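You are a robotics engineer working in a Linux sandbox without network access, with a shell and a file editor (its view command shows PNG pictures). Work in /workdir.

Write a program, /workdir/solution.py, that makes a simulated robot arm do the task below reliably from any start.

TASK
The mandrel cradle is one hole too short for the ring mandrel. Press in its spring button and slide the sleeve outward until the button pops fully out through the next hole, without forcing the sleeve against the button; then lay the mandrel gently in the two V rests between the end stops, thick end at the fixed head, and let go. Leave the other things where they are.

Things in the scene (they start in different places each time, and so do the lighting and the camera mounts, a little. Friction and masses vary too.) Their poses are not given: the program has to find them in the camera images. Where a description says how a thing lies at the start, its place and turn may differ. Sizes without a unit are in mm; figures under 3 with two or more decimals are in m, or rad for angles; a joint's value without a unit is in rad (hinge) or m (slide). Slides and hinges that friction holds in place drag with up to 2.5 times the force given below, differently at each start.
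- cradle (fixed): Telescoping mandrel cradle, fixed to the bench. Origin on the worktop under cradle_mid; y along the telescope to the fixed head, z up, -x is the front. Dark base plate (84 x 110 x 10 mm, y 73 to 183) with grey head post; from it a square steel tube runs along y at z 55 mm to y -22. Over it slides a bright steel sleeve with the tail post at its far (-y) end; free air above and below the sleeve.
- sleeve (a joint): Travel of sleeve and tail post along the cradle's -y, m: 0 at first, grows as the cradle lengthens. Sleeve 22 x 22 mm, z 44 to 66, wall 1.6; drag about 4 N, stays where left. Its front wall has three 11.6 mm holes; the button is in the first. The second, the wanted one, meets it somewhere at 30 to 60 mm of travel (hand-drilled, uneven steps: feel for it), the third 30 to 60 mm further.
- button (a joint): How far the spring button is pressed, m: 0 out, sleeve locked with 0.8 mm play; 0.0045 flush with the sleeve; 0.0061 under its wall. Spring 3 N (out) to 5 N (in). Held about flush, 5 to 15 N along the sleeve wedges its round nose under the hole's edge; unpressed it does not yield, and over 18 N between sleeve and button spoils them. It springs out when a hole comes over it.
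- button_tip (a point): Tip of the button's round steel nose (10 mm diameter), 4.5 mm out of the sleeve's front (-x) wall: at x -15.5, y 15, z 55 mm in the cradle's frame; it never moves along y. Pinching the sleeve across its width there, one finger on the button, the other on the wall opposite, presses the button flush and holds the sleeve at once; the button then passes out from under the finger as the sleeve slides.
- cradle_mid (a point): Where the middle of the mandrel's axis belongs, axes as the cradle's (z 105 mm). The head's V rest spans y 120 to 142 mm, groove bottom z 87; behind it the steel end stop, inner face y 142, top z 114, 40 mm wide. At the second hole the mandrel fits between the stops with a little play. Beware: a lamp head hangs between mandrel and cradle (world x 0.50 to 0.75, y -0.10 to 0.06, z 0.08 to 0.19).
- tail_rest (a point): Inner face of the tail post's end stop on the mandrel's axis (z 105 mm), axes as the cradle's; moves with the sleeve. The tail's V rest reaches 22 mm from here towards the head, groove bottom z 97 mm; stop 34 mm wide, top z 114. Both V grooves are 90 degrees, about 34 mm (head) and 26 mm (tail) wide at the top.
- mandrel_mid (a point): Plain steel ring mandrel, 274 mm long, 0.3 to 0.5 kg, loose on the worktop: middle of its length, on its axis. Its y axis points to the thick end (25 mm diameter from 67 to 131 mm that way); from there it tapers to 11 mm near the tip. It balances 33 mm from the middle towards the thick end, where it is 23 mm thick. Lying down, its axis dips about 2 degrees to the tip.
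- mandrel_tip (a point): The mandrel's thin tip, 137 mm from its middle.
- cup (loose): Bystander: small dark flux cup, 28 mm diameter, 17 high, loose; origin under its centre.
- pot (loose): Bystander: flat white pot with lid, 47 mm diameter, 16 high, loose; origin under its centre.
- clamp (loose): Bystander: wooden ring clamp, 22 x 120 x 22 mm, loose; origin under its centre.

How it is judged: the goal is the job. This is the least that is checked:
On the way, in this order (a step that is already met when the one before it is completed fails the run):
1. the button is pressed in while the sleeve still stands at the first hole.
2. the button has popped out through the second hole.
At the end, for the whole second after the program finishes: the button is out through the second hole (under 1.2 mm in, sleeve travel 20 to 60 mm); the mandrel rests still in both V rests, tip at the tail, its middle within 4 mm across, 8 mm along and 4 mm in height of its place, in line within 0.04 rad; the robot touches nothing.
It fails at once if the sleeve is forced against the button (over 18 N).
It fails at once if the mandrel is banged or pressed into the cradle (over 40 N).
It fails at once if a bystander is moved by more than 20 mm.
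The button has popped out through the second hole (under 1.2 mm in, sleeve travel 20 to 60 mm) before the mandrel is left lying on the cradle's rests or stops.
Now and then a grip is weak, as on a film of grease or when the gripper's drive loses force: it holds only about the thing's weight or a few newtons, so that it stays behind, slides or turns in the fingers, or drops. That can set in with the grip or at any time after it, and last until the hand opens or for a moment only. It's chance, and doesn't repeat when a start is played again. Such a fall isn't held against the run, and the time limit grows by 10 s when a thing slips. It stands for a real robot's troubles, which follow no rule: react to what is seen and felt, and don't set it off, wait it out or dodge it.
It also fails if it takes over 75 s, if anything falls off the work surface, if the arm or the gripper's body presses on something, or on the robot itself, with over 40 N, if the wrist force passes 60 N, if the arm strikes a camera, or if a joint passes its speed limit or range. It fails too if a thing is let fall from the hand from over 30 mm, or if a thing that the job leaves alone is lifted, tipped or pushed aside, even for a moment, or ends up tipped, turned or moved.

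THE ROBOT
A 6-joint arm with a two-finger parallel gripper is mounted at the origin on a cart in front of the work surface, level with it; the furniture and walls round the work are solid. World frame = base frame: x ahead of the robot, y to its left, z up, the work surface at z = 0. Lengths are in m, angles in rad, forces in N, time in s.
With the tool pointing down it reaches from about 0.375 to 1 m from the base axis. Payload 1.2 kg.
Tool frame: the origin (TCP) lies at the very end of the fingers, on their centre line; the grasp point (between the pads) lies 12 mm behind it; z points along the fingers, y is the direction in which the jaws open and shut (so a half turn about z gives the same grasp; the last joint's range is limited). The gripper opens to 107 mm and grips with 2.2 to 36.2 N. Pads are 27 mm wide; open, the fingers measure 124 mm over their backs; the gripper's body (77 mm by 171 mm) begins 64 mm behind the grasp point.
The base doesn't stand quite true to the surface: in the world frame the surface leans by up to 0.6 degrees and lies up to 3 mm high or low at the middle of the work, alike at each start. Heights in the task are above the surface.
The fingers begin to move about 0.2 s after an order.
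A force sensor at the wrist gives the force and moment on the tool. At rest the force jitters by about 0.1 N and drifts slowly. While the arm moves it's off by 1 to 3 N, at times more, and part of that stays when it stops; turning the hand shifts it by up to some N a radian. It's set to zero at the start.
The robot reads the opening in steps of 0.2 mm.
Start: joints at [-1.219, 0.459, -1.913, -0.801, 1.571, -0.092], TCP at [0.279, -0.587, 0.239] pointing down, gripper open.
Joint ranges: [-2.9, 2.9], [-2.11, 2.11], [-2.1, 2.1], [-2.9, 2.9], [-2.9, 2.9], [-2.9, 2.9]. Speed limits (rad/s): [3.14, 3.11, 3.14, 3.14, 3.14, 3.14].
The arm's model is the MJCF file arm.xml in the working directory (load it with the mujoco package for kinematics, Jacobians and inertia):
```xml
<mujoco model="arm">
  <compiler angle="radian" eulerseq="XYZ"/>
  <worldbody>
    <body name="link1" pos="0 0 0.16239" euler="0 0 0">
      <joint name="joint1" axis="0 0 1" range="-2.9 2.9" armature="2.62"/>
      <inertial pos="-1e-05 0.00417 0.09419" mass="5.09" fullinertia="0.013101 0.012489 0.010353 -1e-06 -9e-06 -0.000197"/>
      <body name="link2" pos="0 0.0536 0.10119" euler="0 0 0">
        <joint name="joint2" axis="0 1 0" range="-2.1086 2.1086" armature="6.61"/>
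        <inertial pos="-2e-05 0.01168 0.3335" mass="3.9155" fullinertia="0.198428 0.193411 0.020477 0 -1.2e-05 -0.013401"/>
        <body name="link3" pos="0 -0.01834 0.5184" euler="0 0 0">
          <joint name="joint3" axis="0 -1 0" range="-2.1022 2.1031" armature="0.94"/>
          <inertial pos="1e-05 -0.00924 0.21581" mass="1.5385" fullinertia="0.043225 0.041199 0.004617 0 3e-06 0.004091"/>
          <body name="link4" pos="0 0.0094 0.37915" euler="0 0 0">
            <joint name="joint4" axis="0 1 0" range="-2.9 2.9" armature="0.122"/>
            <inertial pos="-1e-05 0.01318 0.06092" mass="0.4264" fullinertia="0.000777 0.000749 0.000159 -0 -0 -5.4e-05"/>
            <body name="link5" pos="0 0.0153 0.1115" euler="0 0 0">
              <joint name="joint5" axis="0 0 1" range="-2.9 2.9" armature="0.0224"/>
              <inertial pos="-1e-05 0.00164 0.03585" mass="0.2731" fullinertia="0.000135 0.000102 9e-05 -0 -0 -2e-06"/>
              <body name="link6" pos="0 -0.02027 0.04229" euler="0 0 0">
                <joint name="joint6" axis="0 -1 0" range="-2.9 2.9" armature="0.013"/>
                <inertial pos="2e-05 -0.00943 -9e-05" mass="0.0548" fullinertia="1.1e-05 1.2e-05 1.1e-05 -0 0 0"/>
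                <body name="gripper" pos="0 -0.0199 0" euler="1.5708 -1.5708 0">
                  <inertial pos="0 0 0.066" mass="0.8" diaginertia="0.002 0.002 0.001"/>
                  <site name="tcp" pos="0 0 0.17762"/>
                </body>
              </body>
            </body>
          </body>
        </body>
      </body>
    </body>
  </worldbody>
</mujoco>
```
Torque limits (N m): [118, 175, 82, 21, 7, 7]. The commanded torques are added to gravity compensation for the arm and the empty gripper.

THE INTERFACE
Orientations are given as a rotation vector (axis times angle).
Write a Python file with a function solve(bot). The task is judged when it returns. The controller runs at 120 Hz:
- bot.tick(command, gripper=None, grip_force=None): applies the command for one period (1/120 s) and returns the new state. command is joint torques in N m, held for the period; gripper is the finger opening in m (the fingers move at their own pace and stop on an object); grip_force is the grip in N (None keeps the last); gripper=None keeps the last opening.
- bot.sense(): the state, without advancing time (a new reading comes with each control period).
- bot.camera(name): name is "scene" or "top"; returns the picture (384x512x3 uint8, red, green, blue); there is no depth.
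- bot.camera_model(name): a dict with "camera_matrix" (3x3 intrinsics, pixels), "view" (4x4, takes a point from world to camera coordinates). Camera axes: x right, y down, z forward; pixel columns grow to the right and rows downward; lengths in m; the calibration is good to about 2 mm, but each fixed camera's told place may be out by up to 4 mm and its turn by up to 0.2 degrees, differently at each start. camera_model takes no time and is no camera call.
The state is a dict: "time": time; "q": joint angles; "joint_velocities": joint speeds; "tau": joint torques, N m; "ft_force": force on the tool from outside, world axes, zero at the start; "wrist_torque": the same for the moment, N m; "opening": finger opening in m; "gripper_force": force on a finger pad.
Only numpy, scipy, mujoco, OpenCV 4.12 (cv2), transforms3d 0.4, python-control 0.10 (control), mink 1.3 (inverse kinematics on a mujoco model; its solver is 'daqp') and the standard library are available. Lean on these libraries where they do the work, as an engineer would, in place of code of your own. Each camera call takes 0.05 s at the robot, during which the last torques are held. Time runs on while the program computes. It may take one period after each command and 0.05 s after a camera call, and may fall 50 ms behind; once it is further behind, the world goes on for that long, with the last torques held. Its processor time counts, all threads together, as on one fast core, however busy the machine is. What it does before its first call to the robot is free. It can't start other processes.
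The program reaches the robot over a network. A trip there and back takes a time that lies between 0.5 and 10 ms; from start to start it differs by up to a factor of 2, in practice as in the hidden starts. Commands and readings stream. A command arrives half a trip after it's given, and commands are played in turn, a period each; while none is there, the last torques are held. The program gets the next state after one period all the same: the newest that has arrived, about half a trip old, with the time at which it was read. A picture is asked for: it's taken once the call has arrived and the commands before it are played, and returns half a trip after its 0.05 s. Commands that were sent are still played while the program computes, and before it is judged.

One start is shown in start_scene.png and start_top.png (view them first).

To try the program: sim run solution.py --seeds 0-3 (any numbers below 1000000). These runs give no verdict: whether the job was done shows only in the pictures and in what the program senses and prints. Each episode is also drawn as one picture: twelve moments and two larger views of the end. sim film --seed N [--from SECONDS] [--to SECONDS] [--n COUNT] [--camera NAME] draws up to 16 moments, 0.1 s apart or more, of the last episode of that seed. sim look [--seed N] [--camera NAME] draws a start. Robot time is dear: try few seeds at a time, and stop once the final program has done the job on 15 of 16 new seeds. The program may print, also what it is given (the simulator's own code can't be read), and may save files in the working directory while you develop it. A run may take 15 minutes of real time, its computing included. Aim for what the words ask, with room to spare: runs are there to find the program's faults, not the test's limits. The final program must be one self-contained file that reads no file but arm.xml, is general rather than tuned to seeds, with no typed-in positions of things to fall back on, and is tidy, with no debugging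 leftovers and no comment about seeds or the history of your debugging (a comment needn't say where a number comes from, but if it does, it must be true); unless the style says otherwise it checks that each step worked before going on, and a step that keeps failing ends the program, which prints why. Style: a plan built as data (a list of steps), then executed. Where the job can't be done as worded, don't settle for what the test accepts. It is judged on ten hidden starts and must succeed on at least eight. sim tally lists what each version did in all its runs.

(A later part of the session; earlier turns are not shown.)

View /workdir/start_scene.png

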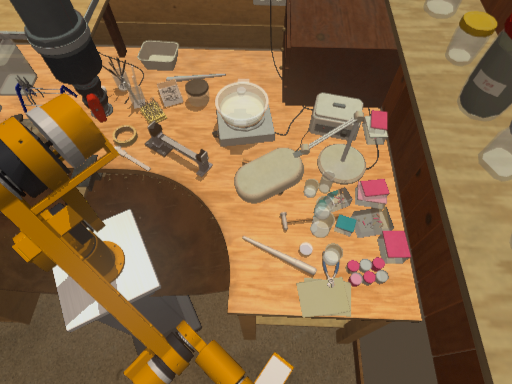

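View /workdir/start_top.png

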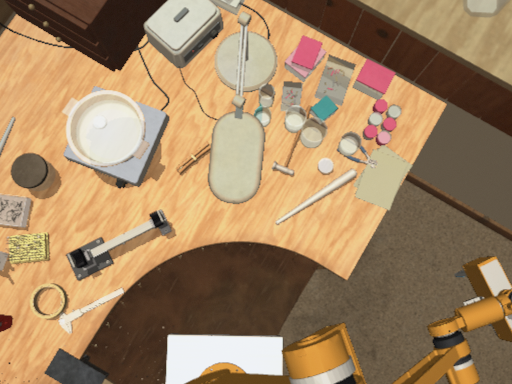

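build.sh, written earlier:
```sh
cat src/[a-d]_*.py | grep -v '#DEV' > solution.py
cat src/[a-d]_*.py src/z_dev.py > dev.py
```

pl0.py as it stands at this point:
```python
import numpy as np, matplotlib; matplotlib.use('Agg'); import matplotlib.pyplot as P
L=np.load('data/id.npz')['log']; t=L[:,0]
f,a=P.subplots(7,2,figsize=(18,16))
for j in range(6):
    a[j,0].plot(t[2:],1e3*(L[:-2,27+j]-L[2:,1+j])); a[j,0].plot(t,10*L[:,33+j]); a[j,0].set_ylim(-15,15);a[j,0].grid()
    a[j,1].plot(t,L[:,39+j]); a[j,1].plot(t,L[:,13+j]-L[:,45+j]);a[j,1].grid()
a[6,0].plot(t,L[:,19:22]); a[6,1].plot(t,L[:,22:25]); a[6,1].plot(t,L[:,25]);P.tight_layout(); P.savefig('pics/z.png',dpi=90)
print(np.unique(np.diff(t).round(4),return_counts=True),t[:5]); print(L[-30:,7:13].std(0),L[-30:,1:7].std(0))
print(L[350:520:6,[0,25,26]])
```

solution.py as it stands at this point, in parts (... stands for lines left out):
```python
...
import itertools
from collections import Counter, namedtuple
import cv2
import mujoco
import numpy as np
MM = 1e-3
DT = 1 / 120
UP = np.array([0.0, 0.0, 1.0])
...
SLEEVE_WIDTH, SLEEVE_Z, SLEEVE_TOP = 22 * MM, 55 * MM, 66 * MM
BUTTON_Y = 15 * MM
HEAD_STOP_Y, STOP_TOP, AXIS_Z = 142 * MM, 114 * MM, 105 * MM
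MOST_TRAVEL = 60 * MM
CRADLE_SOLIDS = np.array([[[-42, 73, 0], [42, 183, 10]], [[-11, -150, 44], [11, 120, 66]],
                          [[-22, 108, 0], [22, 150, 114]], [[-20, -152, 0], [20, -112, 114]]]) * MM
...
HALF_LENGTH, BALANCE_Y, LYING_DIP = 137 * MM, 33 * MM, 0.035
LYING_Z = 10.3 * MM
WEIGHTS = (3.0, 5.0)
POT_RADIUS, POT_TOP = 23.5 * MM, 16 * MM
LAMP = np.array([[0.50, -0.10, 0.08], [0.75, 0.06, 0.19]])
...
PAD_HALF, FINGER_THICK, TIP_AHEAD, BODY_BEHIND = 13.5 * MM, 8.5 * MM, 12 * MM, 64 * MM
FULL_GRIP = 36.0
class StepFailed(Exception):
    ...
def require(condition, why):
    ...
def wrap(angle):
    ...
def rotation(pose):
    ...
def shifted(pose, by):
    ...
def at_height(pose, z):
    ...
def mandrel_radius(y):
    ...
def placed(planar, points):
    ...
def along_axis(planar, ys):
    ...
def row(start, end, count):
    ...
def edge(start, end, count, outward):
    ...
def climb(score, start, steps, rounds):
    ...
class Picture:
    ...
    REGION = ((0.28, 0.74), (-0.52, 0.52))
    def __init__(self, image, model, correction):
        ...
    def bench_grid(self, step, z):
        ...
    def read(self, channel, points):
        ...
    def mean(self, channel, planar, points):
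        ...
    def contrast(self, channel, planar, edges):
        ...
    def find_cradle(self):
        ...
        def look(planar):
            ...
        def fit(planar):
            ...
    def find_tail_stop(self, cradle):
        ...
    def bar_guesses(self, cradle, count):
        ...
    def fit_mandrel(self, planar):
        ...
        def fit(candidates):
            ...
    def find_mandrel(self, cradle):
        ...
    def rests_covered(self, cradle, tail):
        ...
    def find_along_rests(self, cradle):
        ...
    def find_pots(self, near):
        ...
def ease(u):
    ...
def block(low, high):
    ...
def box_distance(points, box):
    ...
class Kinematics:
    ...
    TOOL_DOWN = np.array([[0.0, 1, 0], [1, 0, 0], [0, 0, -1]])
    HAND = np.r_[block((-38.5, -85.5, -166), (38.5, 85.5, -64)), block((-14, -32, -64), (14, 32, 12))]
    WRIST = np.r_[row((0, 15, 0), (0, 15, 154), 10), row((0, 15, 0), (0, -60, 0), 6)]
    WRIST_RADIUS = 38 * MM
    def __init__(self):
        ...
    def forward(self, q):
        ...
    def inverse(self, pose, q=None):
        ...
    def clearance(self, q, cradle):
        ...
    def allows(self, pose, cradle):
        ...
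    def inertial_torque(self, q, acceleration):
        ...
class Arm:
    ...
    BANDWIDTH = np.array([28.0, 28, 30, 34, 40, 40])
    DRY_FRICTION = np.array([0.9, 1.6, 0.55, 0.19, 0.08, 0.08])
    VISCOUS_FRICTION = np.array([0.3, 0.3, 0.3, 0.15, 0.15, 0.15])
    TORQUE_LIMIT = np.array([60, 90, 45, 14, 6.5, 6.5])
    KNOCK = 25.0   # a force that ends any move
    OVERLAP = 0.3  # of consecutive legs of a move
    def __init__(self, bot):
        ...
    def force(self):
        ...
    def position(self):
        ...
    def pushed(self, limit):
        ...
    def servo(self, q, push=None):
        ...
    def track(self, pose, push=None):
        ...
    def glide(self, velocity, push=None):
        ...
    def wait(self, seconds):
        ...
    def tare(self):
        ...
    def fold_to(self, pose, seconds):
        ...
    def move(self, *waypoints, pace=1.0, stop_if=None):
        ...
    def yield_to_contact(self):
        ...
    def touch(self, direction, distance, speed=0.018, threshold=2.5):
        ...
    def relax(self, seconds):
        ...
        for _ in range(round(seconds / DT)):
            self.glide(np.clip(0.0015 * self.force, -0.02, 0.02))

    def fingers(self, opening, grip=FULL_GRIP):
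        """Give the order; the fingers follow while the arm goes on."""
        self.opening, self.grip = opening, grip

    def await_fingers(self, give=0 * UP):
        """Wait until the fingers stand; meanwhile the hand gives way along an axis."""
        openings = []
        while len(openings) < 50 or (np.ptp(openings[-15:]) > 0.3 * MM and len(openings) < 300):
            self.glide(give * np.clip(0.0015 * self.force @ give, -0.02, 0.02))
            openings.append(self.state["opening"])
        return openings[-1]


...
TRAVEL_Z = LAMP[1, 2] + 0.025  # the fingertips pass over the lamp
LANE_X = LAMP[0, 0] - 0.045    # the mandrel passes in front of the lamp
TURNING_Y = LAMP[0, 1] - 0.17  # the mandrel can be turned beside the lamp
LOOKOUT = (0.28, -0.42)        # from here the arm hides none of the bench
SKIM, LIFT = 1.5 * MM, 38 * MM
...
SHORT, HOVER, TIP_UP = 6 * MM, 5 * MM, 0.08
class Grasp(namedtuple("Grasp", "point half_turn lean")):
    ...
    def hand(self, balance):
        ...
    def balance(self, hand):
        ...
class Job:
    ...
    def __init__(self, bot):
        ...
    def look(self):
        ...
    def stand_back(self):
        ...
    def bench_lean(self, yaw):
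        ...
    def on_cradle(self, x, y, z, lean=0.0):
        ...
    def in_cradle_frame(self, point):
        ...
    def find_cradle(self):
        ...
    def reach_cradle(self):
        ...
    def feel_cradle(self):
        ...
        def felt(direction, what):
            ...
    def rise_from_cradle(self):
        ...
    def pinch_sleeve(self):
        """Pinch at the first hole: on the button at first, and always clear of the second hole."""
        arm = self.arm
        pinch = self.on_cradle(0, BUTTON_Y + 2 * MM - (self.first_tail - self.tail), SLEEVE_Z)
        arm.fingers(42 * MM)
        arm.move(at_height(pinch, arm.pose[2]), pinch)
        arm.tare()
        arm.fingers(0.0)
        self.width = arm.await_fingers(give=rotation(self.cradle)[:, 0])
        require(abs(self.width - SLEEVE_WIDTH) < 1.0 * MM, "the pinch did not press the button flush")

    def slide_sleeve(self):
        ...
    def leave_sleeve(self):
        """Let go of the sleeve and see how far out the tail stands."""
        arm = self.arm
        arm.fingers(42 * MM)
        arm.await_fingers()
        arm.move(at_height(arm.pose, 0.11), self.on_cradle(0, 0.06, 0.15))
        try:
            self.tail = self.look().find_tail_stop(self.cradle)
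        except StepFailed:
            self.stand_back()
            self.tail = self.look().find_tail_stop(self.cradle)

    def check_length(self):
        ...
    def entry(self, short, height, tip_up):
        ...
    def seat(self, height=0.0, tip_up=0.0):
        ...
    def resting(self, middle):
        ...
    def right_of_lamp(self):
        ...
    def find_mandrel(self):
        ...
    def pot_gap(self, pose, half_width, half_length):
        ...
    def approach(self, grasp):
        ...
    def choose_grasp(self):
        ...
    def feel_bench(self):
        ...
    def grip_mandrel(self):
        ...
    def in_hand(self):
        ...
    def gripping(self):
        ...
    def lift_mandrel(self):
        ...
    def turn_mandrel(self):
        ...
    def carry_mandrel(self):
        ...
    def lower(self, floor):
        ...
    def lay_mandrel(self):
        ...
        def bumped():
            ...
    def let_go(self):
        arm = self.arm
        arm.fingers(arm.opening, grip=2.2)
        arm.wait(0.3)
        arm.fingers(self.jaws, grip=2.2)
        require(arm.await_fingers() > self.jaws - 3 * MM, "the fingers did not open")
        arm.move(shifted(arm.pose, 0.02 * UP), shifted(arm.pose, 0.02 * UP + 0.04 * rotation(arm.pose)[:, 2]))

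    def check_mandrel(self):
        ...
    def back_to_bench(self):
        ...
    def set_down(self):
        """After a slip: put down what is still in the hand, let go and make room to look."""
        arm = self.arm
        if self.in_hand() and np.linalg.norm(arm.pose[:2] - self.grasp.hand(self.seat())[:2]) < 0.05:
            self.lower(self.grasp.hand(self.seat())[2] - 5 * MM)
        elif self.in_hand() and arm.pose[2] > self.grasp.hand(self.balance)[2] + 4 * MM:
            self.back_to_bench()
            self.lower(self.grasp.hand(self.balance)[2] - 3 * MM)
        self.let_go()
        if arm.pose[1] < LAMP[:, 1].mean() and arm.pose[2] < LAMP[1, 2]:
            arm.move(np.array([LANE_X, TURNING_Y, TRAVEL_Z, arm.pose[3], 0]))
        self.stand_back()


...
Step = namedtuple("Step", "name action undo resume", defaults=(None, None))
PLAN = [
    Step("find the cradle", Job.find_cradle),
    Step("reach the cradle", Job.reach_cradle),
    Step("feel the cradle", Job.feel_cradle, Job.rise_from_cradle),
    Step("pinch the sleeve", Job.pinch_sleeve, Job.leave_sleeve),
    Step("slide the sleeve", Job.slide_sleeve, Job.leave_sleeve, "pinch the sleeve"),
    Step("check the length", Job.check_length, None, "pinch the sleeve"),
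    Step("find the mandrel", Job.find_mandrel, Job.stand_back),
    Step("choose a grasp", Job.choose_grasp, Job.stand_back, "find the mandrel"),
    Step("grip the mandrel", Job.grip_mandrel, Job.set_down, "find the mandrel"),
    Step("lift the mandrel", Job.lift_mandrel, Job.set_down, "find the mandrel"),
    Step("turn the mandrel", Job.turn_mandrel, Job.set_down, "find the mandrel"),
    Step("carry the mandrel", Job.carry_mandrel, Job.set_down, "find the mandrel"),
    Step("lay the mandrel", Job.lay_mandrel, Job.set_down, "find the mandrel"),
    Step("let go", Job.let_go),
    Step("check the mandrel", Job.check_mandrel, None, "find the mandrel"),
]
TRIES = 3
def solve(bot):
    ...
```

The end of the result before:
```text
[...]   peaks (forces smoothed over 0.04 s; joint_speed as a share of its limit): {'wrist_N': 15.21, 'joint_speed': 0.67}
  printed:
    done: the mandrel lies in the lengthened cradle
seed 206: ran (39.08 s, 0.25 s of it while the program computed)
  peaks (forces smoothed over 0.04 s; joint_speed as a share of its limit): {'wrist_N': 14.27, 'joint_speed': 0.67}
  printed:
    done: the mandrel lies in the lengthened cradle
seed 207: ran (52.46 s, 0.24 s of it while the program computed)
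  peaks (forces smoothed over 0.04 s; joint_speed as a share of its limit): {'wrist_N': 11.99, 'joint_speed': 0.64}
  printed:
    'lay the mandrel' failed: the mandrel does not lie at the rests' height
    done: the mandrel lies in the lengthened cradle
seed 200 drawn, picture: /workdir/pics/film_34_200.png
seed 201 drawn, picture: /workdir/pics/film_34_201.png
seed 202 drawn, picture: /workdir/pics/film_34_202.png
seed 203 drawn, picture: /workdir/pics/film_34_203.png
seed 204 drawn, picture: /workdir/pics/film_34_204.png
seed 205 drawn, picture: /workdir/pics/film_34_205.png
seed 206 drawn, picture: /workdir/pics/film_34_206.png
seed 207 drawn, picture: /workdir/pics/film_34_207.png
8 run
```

```bash
cd /workdir; sim run solution.py --seeds 208-215 | grep -v drawn; cp pics/film_34_207.png pics/keep207.png; sim run dev.py --seeds 207-207; sim tally | tail -4
python - <<'E'
import cv2,numpy as np,glob,os
T=[]
for s in range(200,216):
    f=min(glob.glob('pics/film_*_%d.png'%s),key=os.path.getmtime); im=cv2.imread(f)[675:,:600]
    t=cv2.resize(im[195:345,70:300],None,fx=2,fy=2,interpolation=cv2.INTER_CUBIC); cv2.putText(t,str(s),(5,20),0,.7,(0,0,0),2); T.append(t)
cv2.imwrite('pics/z.png',np.vstack([np.hstack(T[i:i+4]) for i in range(0,16,4)]))
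E
```

View /workdir/pics/z.png

```text
seed 208: ran (38.23 s, 0.25 s of it while the program computed)
  peaks (forces smoothed over 0.04 s; joint_speed as a share of its limit): {'wrist_N': 12.14, 'joint_speed': 0.66}
  printed:
    done: the mandrel lies in the lengthened cradle
seed 209: ran (42.68 s, 0.27 s of it while the program computed)
  peaks (forces smoothed over 0.04 s; joint_speed as a share of its limit): {'wrist_N': 10.73, 'joint_speed': 0.67}
  printed:
    done: the mandrel lies in the lengthened cradle
seed 210: ran (38.28 s, 0.26 s of it while the program computed)
  peaks (forces smoothed over 0.04 s; joint_speed as a share of its limit): {'wrist_N': 11.81, 'joint_speed': 0.64}
  printed:
    done: the mandrel lies in the lengthened cradle
seed 211: ran (39.26 s, 0.25 s of it while the program computed)
  peaks (forces smoothed over 0.04 s; joint_speed as a share of its limit): {'wrist_N': 13.48, 'joint_speed': 0.68}
  printed:
    done: the mandrel lies in the lengthened cradle
seed 212: ran (38.69 s, 0.25 s of it while the program computed)
  peaks (forces smoothed over 0.04 s; joint_speed as a share of its limit): {'wrist_N': 12.08, 'joint_speed': 0.66}
  printed:
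    done: the mandrel lies in the lengthened cradle
seed 213: ran (27.25 s, 0.24 s of it while the program computed)
  peaks (forces smoothed over 0.04 s; joint_speed as a share of its limit): {'wrist_N': 12.27, 'joint_speed': 0.67}
  printed:
    'lift the mandrel' failed: the mandrel slipped as it was lifted
    giving up: the fingers did not open
seed 214: ran (42.22 s, 0.21 s of it while the program computed)
  peaks (forces smoothed over 0.04 s; joint_speed as a share of its limit): {'wrist_N': 14.56, 'joint_speed': 0.66}
  printed:
    done: the mandrel lies in the lengthened cradle
seed 215: ran (37.88 s, 0.23 s of it while the program computed)
  peaks (forces smoothed over 0.04 s; joint_speed as a share of its limit): {'wrist_N': 12.08, 'joint_speed': 0.66}
  printed:
    done: the mandrel lies in the lengthened cradle
8 run
seed 207: ran (38.08 s, 0.24 s of it while the program computed)
  peaks (forces smoothed over 0.04 s; joint_speed as a share of its limit): {'wrist_N': 12.02, 'joint_speed': 0.64}
  printed:
    0.0 find the cradle: 0.1 reach the cradle: 3.5 feel the cradle: shift [ 0.0054  0.0028 -0.0053]
    10.2 pinch the sleeve: pinch 0.0219 36.0 [ 0.4  0.1 -1. ]
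    11.4 slide the sleeve: slide True 0.0337 peak 12.1 drag 6.6 13.1
    centred 0.0007
    15.6 check the length: tail -0.107 -0.1405
    17.2 find the mandrel: 17.4 choose a grasp: grasp [ 0.511 -0.231  0.006  0.599  0.035] 0.0 0.0 False 0.044 [[0.53, -0.4]]
    17.4 grip the mandrel: bench 0.0052
    grip 0.0219 36.0 [ 0.3 -0.5 -0.4]
    22.6 lift the mandrel: lift [ 0.14 -0.23 -3.14] 0.0219 36.0
    23.6 turn the mandrel: 24.8 carry the mandrel: 27.9 lay the mandrel: stop -0.003 [ 0.6 -1.  -0.1]
    laid True 0.0001 [1.1 0.9 3.7] [0.] 0.0225
    32.4 let go: 33.9 check the mandrel: along 0.002
    done: the mandrel lies in the lengthened cradle
    LOG data/r15786135.pk
seed 207 drawn, picture: /workdir/pics/film_43_207.png
1 run
version 12, f3.py: 1 runs, on seeds 5; peak wrist force 16 N, highest fall 0 mm, largest shift of a thing to be left alone 0 mm
version 13, f2.py: 1 runs, on seeds 100; peak wrist force 12 N, highest fall 0 mm, largest shift of a thing to be left alone 0 mm
version 14, solution.py as it stands: 16 runs, on seeds 200-215; peak wrist force 15 N, highest fall 0 mm, largest shift of a thing to be left alone 0 mm
version 15, dev.py: 1 runs, on seeds 207; peak wrist force 12 N, highest fall 0 mm, largest shift of a thing to be left alone 0 mm
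```

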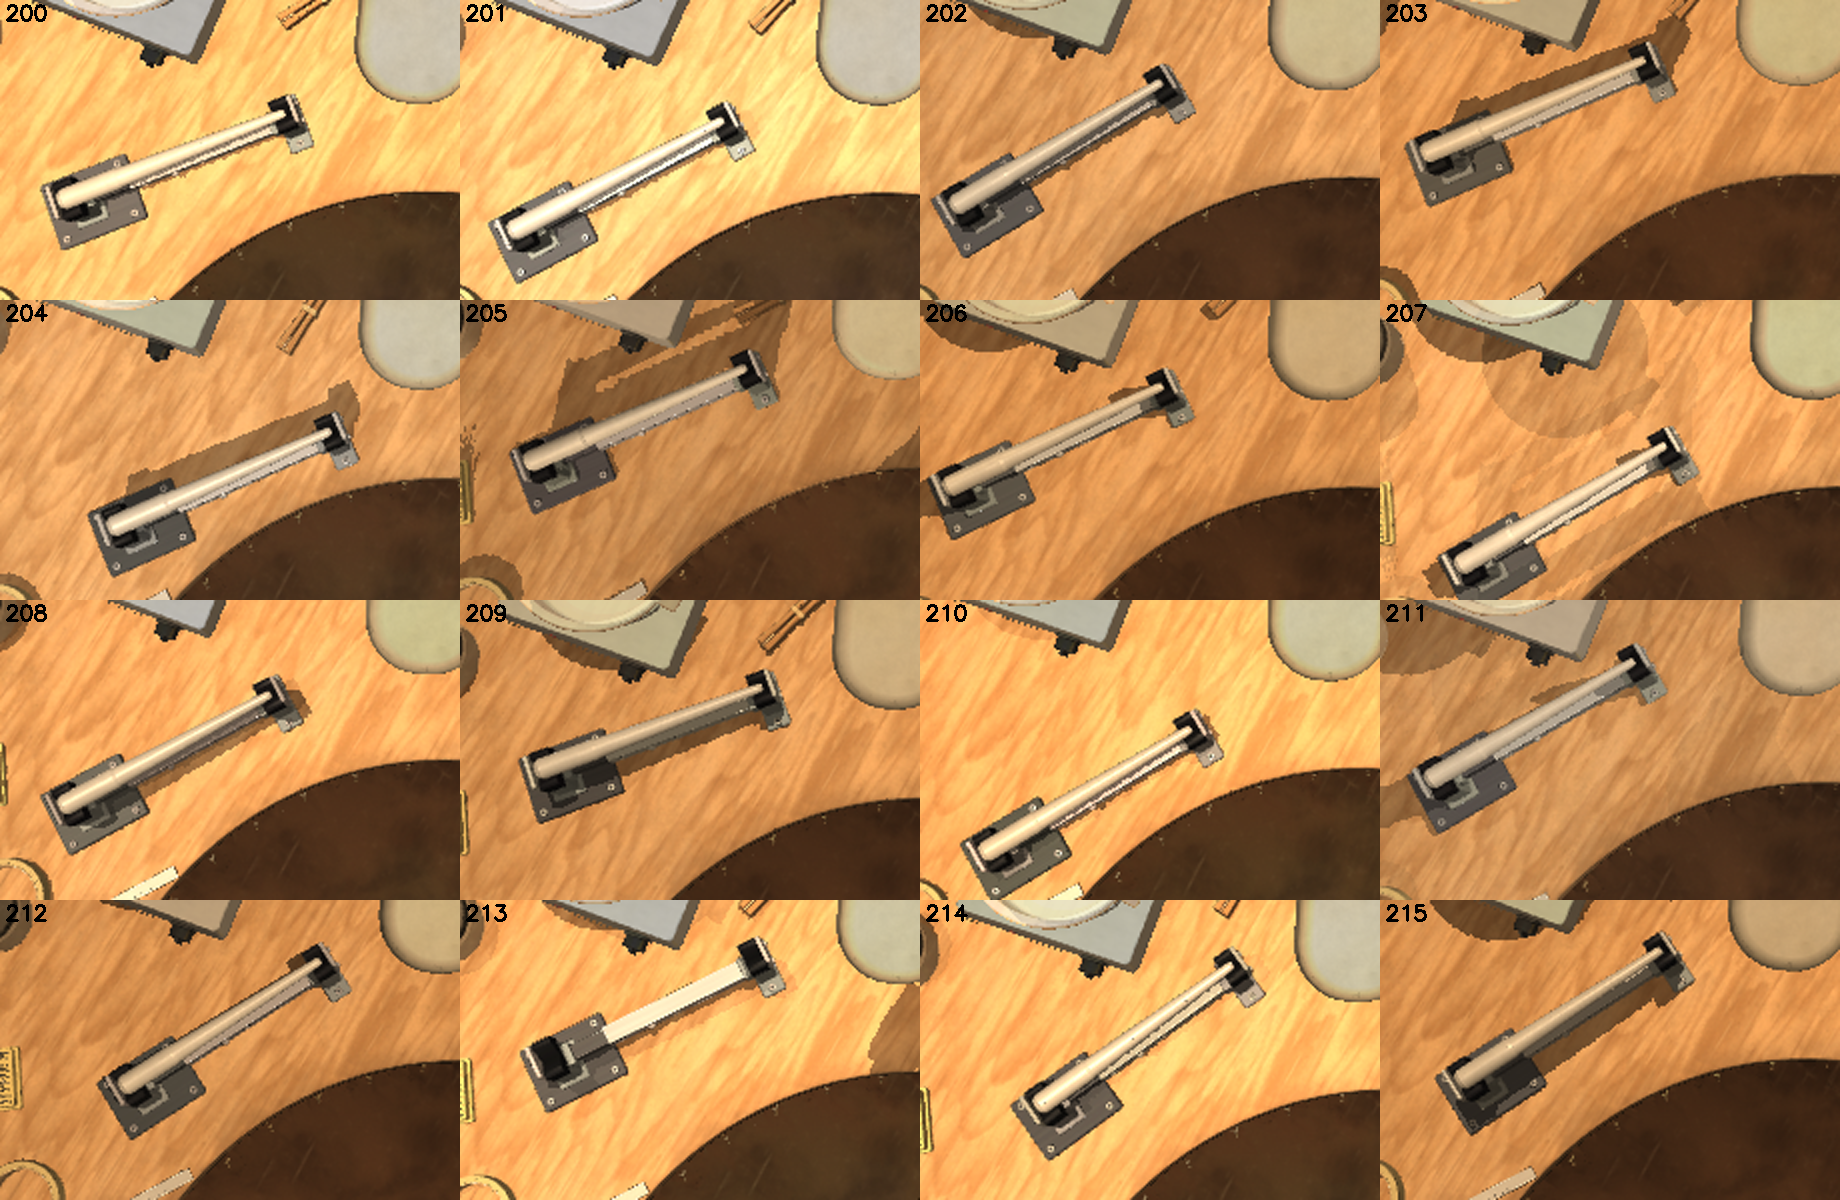

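```bash
cd /workdir; python - <<'E'
import subprocess,cv2,numpy as np
o=subprocess.run('sim film --seed 213 --from 22.5 --to 27.2 --n 12',shell=True,capture_output=True,text=True).stdout
im=cv2.imread(o.split()[-1]); h,w=im.shape[0]//3,im.shape[1]//4
T=[cv2.resize(im[i*h:(i+1)*h,j*w:(j+1)*w][int(.48*h):int(.82*h),int(.4*w):int(.7*w)],None,fx=5,fy=5,interpolation=cv2.INTER_CUBIC) for i in range(3) for j in range(4)]
cv2.imwrite('pics/z.png',np.vstack([np.hstack(T[i:i+4]) for i in range(0,12,4)]))
E
```

View /workdir/pics/z.png

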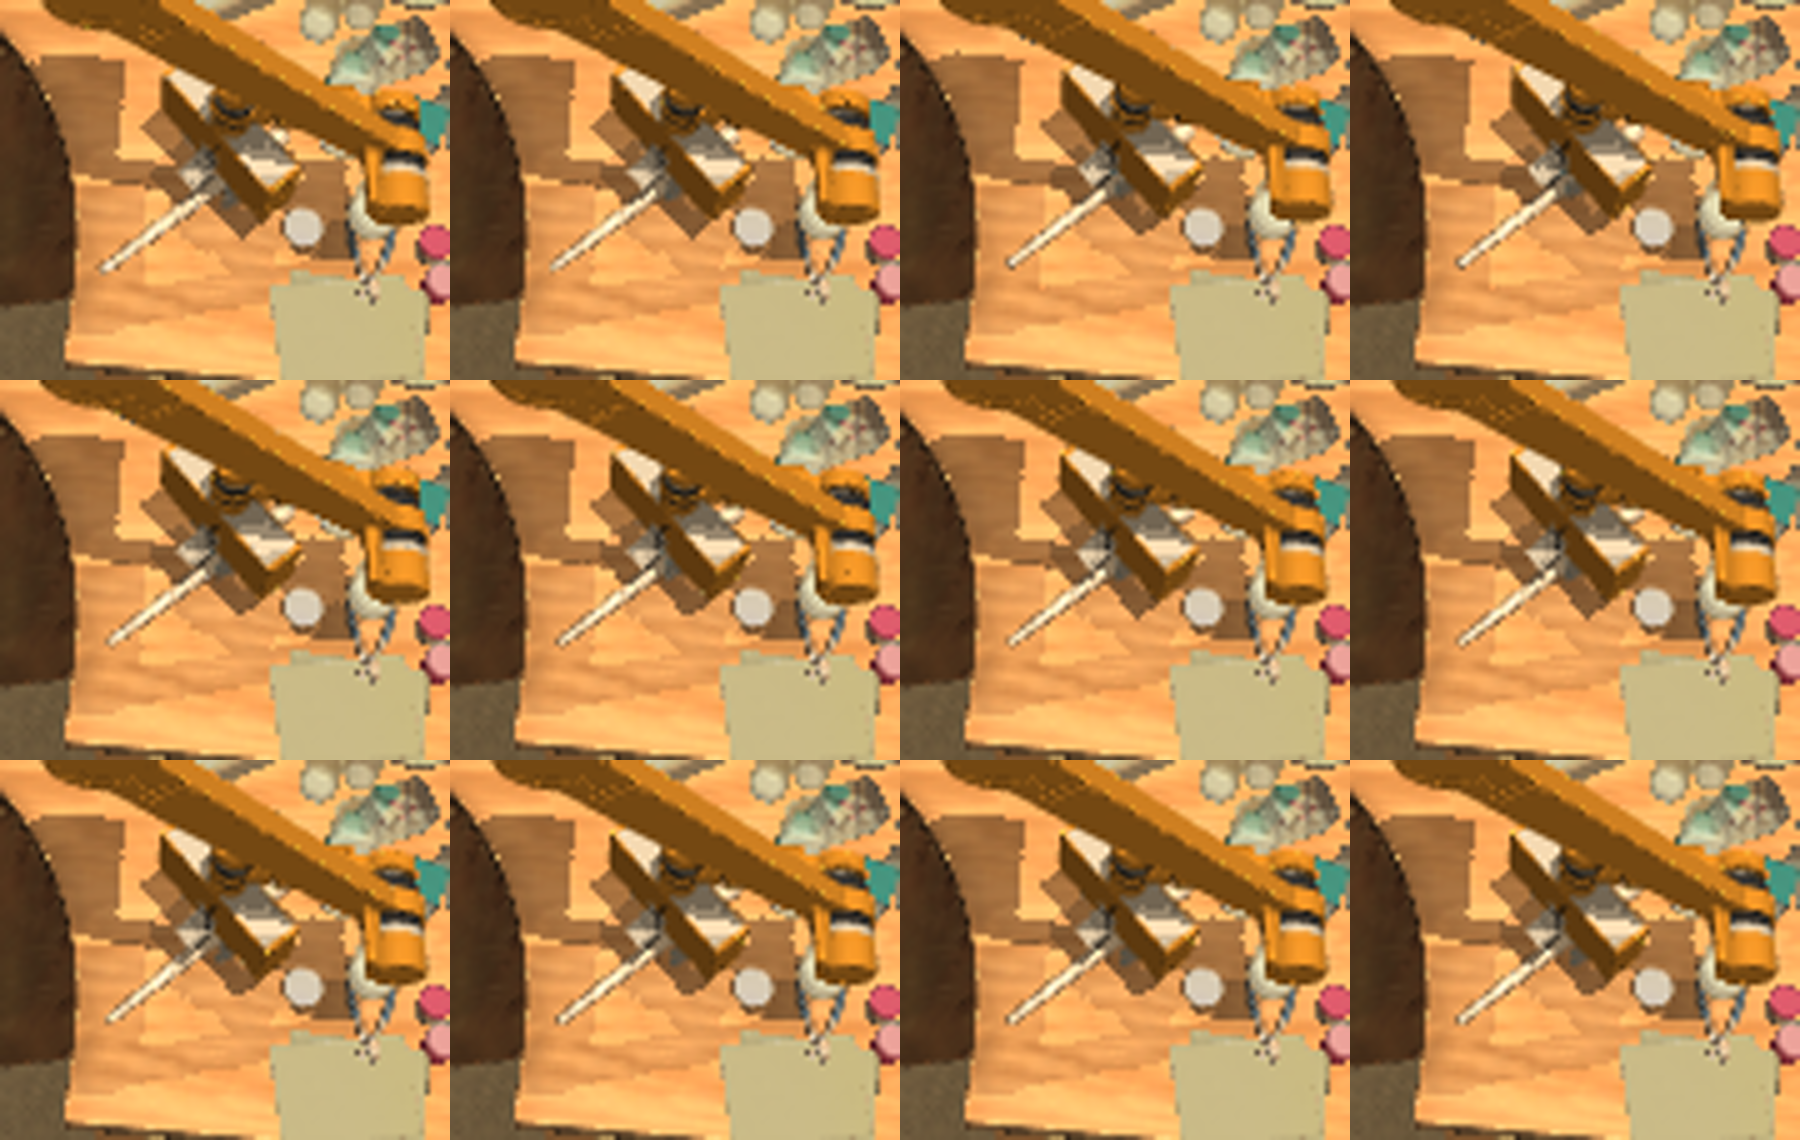

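```bash
cd /workdir; python - <<'E'
s=open('src/c_arm.py').read()
s=s.replace('''    def await_fingers(self, give=0 * UP):''','''    def release(self, opening):
        """Open the fingers; full force only once they are on their way, so as not to squeeze again."""
        self.fingers(opening, self.grip)
        self.wait(0.25)
        self.fingers(opening)
        for _ in range(round(3 / DT)):
            if self.state["opening"] > opening - MM:
                return
            self.servo(self.q)
        raise StepFailed("the fingers did not open")

    def await_fingers(self, give=0 * UP):''')
open('src/c_arm.py','w').write(s)
s=open('src/d_job.py').read()
s=s.replace('''        arm.fingers(self.jaws, grip=2.2)
        require(arm.await_fingers() > self.jaws - 3 * MM, "the fingers did not open")
''','''        arm.release(self.jaws)
''')
s=s.replace('''        arm.fingers(42 * MM)
        arm.await_fingers()
        arm.move(at_height(arm.pose, 0.11)''','''        arm.release(42 * MM)
        arm.move(at_height(arm.pose, 0.11)''')
s=s.replace("self.lower(self.grasp.hand(self.balance)[2] - 3 * MM)","self.lower(self.grasp.hand(self.balance)[2])")
open('src/d_job.py','w').write(s)
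E
sh build.sh
(cat dev.py; echo "FAULTS=[('lift the mandrel',dict(after=0.35,g=2.2))]") > f2.py; sim run f2.py --seeds 213-213 && sim run solution.py --seeds 300-307 | grep -v drawn
```

```text
seed 213: ran (47.16 s, 0.32 s of it while the program computed)
  peaks (forces smoothed over 0.04 s; joint_speed as a share of its limit): {'wrist_N': 12.32, 'joint_speed': 0.67}
  printed:
    0.0 find the cradle: 0.1 reach the cradle: 3.5 feel the cradle: shift [ 0.0017  0.0002 -0.0051]
    10.2 pinch the sleeve: pinch 0.0219 36.0 [ 0.8  0.1 -2. ]
    11.5 slide the sleeve: slide True 0.0341 peak 12.0 drag 6.6 12.8
    centred 0.0007
    15.7 check the length: tail -0.1075 -0.1412
    17.2 find the mandrel: 17.3 choose a grasp: grasp [ 0.549 -0.23   0.006 -1.35   0.035] 0.0 0.0 False 0.044 [[0.689, -0.34], [0.613, -0.318]]
    17.3 grip the mandrel: bench 0.0052
    grip 0.0216 36.0 [ 0.4 -0.1 -1.5]
    22.6 lift the mandrel: [INJECT] {'after': 0.35, 'g': 2.2, 't': 22.933300000000003}
    lift [0.3  0.24 1.8 ] 0.0017 2.2
    'lift the mandrel' failed: the mandrel slipped as it was lifted
    26.7 find the mandrel: 26.8 choose a grasp: grasp [ 0.547 -0.216  0.011 -1.323  0.035] 0.0 0.0 False 0.044 [[0.69, -0.339], [0.612, -0.319]]
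    26.8 grip the mandrel: bench -0.0
    grip 0.0219 36.0 [-0.2 -0.1 -1.6]
    31.2 lift the mandrel: lift [ 0.12  0.36 -4.51] 0.0219 36.0
    32.2 turn the mandrel: 34.1 carry the mandrel: 37.2 lay the mandrel: stop -0.0027 [ 0.1 -1.1  0.2]
    laid True 0.0008 [0.5 0.6 2.7] [0.] 0.0223
    41.6 let go: 43.0 check the mandrel: along 0.0015
    done: the mandrel lies in the lengthened cradle
    LOG data/r15863050.pk
seed 213 drawn, picture: /workdir/pics/film_44_213.png
1 run
seed 300: ran (41.32 s, 0.25 s of it while the program computed)
  peaks (forces smoothed over 0.04 s; joint_speed as a share of its limit): {'wrist_N': 14.87, 'joint_speed': 0.68}
  printed:
    done: the mandrel lies in the lengthened cradle
seed 301: ran (37.45 s, 0.26 s of it while the program computed)
  peaks (forces smoothed over 0.04 s; joint_speed as a share of its limit): {'wrist_N': 10.52, 'joint_speed': 0.65}
  printed:
    done: the mandrel lies in the lengthened cradle
seed 302: ran (38.35 s, 0.26 s of it while the program computed)
  peaks (forces smoothed over 0.04 s; joint_speed as a share of its limit): {'wrist_N': 11.5, 'joint_speed': 0.66}
  printed:
    done: the mandrel lies in the lengthened cradle
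seed 303: ran (38.86 s, 0.26 s of it while the program computed)
  peaks (forces smoothed over 0.04 s; joint_speed as a share of its limit): {'wrist_N': 12.47, 'joint_speed': 0.68}
  printed:
    done: the mandrel lies in the lengthened cradle
seed 304: ran (38.18 s, 0.27 s of it while the program computed)
  peaks (forces smoothed over 0.04 s; joint_speed as a share of its limit): {'wrist_N': 16.56, 'joint_speed': 0.64}
  printed:
    done: the mandrel lies in the lengthened cradle
seed 305: ran (42.03 s, 0.24 s of it while the program computed)
  peaks (forces smoothed over 0.04 s; joint_speed as a share of its limit): {'wrist_N': 13.15, 'joint_speed': 0.67}
  printed:
    done: the mandrel lies in the lengthened cradle
seed 306: ran (38.63 s, 0.26 s of it while the program computed)
  peaks (forces smoothed over 0.04 s; joint_speed as a share of its limit): {'wrist_N': 13.64, 'joint_speed': 0.67}
  printed:
    done: the mandrel lies in the lengthened cradle
seed 307: ran (38.98 s, 0.4 s of it while the program computed)
  peaks (forces smoothed over 0.04 s; joint_speed as a share of its limit): {'wrist_N': 16.44, 'joint_speed': 0.66}
  printed:
    done: the mandrel lies in the lengthened cradle
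8 run
```

```bash
cd /workdir; sim run solution.py --seeds 308-315 | grep -v drawn; sim tally
python - <<'E'
import cv2,numpy as np,glob,os
T=[]
for s in range(300,316):
    f=max(glob.glob('pics/film_*_%d.png'%s),key=os.path.getmtime); im=cv2.imread(f)[675:,:600]
    t=cv2.resize(im[195:345,70:300],None,fx=2,fy=2,interpolation=cv2.INTER_CUBIC); cv2.putText(t,str(s),(5,20),0,.7,(0,0,0),2); T.append(t)
cv2.imwrite('pics/z.png',np.vstack([np.hstack(T[i:i+4]) for i in range(0,16,4)]))
E
grep -nE "DEV|dbg|seed|open\(" solution.py
```

View /workdir/pics/z.png

```text
seed 308: ran (38.73 s, 0.29 s of it while the program computed)
  peaks (forces smoothed over 0.04 s; joint_speed as a share of its limit): {'wrist_N': 14.44, 'joint_speed': 0.67}
  printed:
    done: the mandrel lies in the lengthened cradle
seed 309: ran (39.33 s, 0.31 s of it while the program computed)
  peaks (forces smoothed over 0.04 s; joint_speed as a share of its limit): {'wrist_N': 12.76, 'joint_speed': 0.66}
  printed:
    done: the mandrel lies in the lengthened cradle
seed 310: ran (38.37 s, 0.27 s of it while the program computed)
  peaks (forces smoothed over 0.04 s; joint_speed as a share of its limit): {'wrist_N': 14.88, 'joint_speed': 0.67}
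  printed:
    done: the mandrel lies in the lengthened cradle
seed 311: ran (24.04 s, 0.88 s of it while the program computed)
  peaks (forces smoothed over 0.04 s; joint_speed as a share of its limit): {'wrist_N': 11.26, 'joint_speed': 0.67}
  printed:
    'choose a grasp' failed: the hand cannot get at the mandrel
    'choose a grasp' failed: the hand cannot get at the mandrel
    'choose a grasp' failed: the hand cannot get at the mandrel
    giving up: 'choose a grasp' failed 3 times
seed 312: ran (40.04 s, 0.24 s of it while the program computed)
  peaks (forces smoothed over 0.04 s; joint_speed as a share of its limit): {'wrist_N': 14.38, 'joint_speed': 0.67}
  printed:
    done: the mandrel lies in the lengthened cradle
seed 313: ran (37.62 s, 0.23 s of it while the program computed)
  peaks (forces smoothed over 0.04 s; joint_speed as a share of its limit): {'wrist_N': 11.5, 'joint_speed': 0.66}
  printed:
    done: the mandrel lies in the lengthened cradle
seed 314: ran (37.63 s, 0.25 s of it while the program computed)
  peaks (forces smoothed over 0.04 s; joint_speed as a share of its limit): {'wrist_N': 11.84, 'joint_speed': 0.66}
  printed:
    done: the mandrel lies in the lengthened cradle
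seed 315: ran (40.68 s, 0.23 s of it while the program computed)
  peaks (forces smoothed over 0.04 s; joint_speed as a share of its limit): {'wrist_N': 13.32, 'joint_speed': 0.66}
  printed:
    done: the mandrel lies in the lengthened cradle
8 run
versions 1-5: 15 runs
version 6, dev.py: 4 runs, on seeds 0-2,156; peak wrist force 13 N, highest fall 0 mm, largest shift of a thing to be left alone 0 mm
version 7, f1.py: 1 runs, on seeds 6; peak wrist force 12 N, highest fall 0 mm, largest shift of a thing to be left alone 0 mm
version 8, f2.py: 1 runs, on seeds 4; peak wrist force 12 N, highest fall 13 mm, largest shift of a thing to be left alone 0 mm
version 9, f3.py: 1 runs, on seeds 9; peak wrist force 12 N, highest fall 44 mm, largest shift of a thing to be left alone 0 mm
version 10, f2.py: 1 runs, on seeds 4; peak wrist force 12 N, highest fall 15 mm, largest shift of a thing to be left alone 0 mm
version 11, f3.py: 1 runs, on seeds 5; peak wrist force 23 N, highest fall 22 mm, largest shift of a thing to be left alone 0 mm
version 12, f3.py: 1 runs, on seeds 5; peak wrist force 16 N, highest fall 0 mm, largest shift of a thing to be left alone 0 mm
version 13, f2.py: 1 runs, on seeds 100; peak wrist force 12 N, highest fall 0 mm, largest shift of a thing to be left alone 0 mm
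version 14, solution.py: 16 runs, on seeds 200-215; peak wrist force 15 N, highest fall 0 mm, largest shift of a thing to be left alone 0 mm
version 15, dev.py: 1 runs, on seeds 207; peak wrist force 12 N, highest fall 0 mm, largest shift of a thing to be left alone 0 mm
version 16, f2.py: 1 runs, on seeds 213; peak wrist force 12 N, highest fall 0 mm, largest shift of a thing to be left alone 0 mm
version 17, solution.py as it stands: 16 runs, on seeds 300-315; peak wrist force 17 N, highest fall 0 mm, largest shift of a thing to be left alone 0 mm
```

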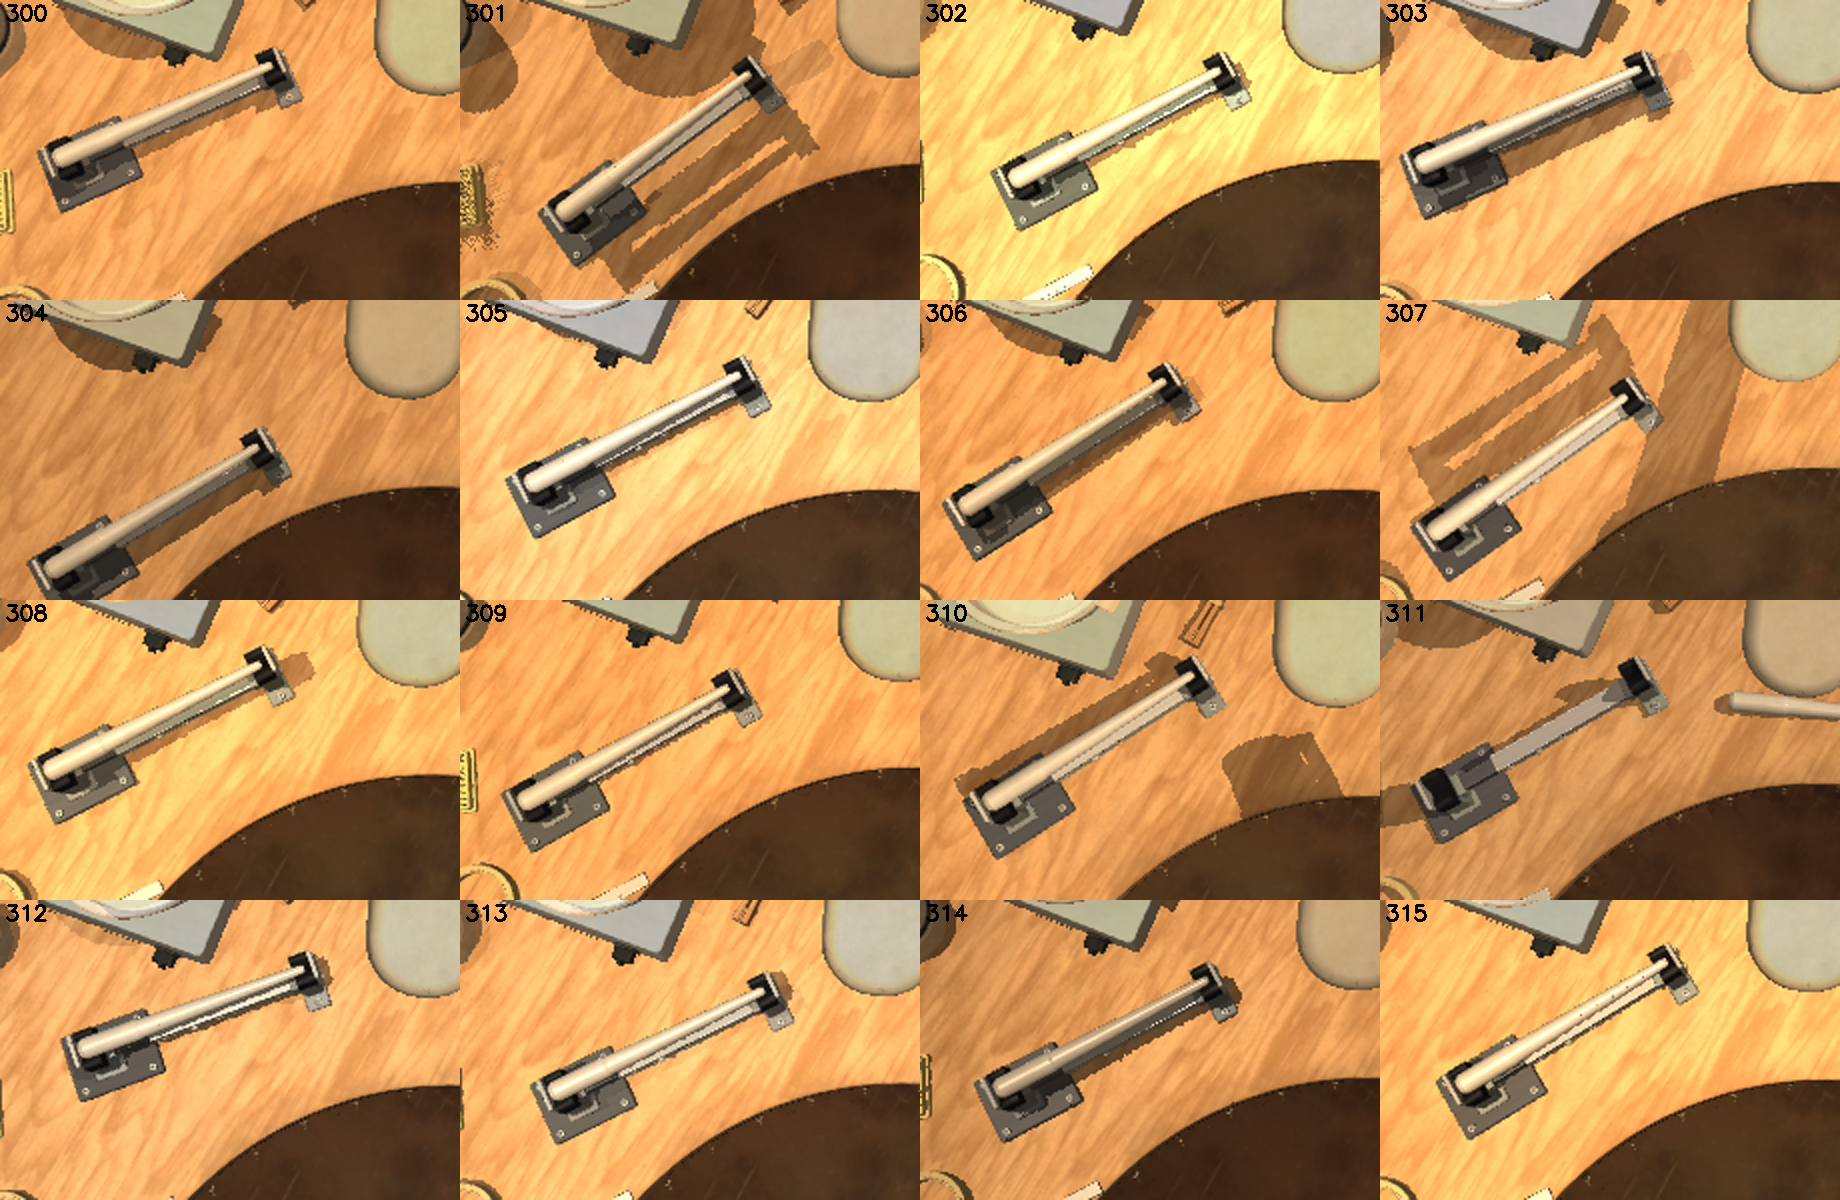

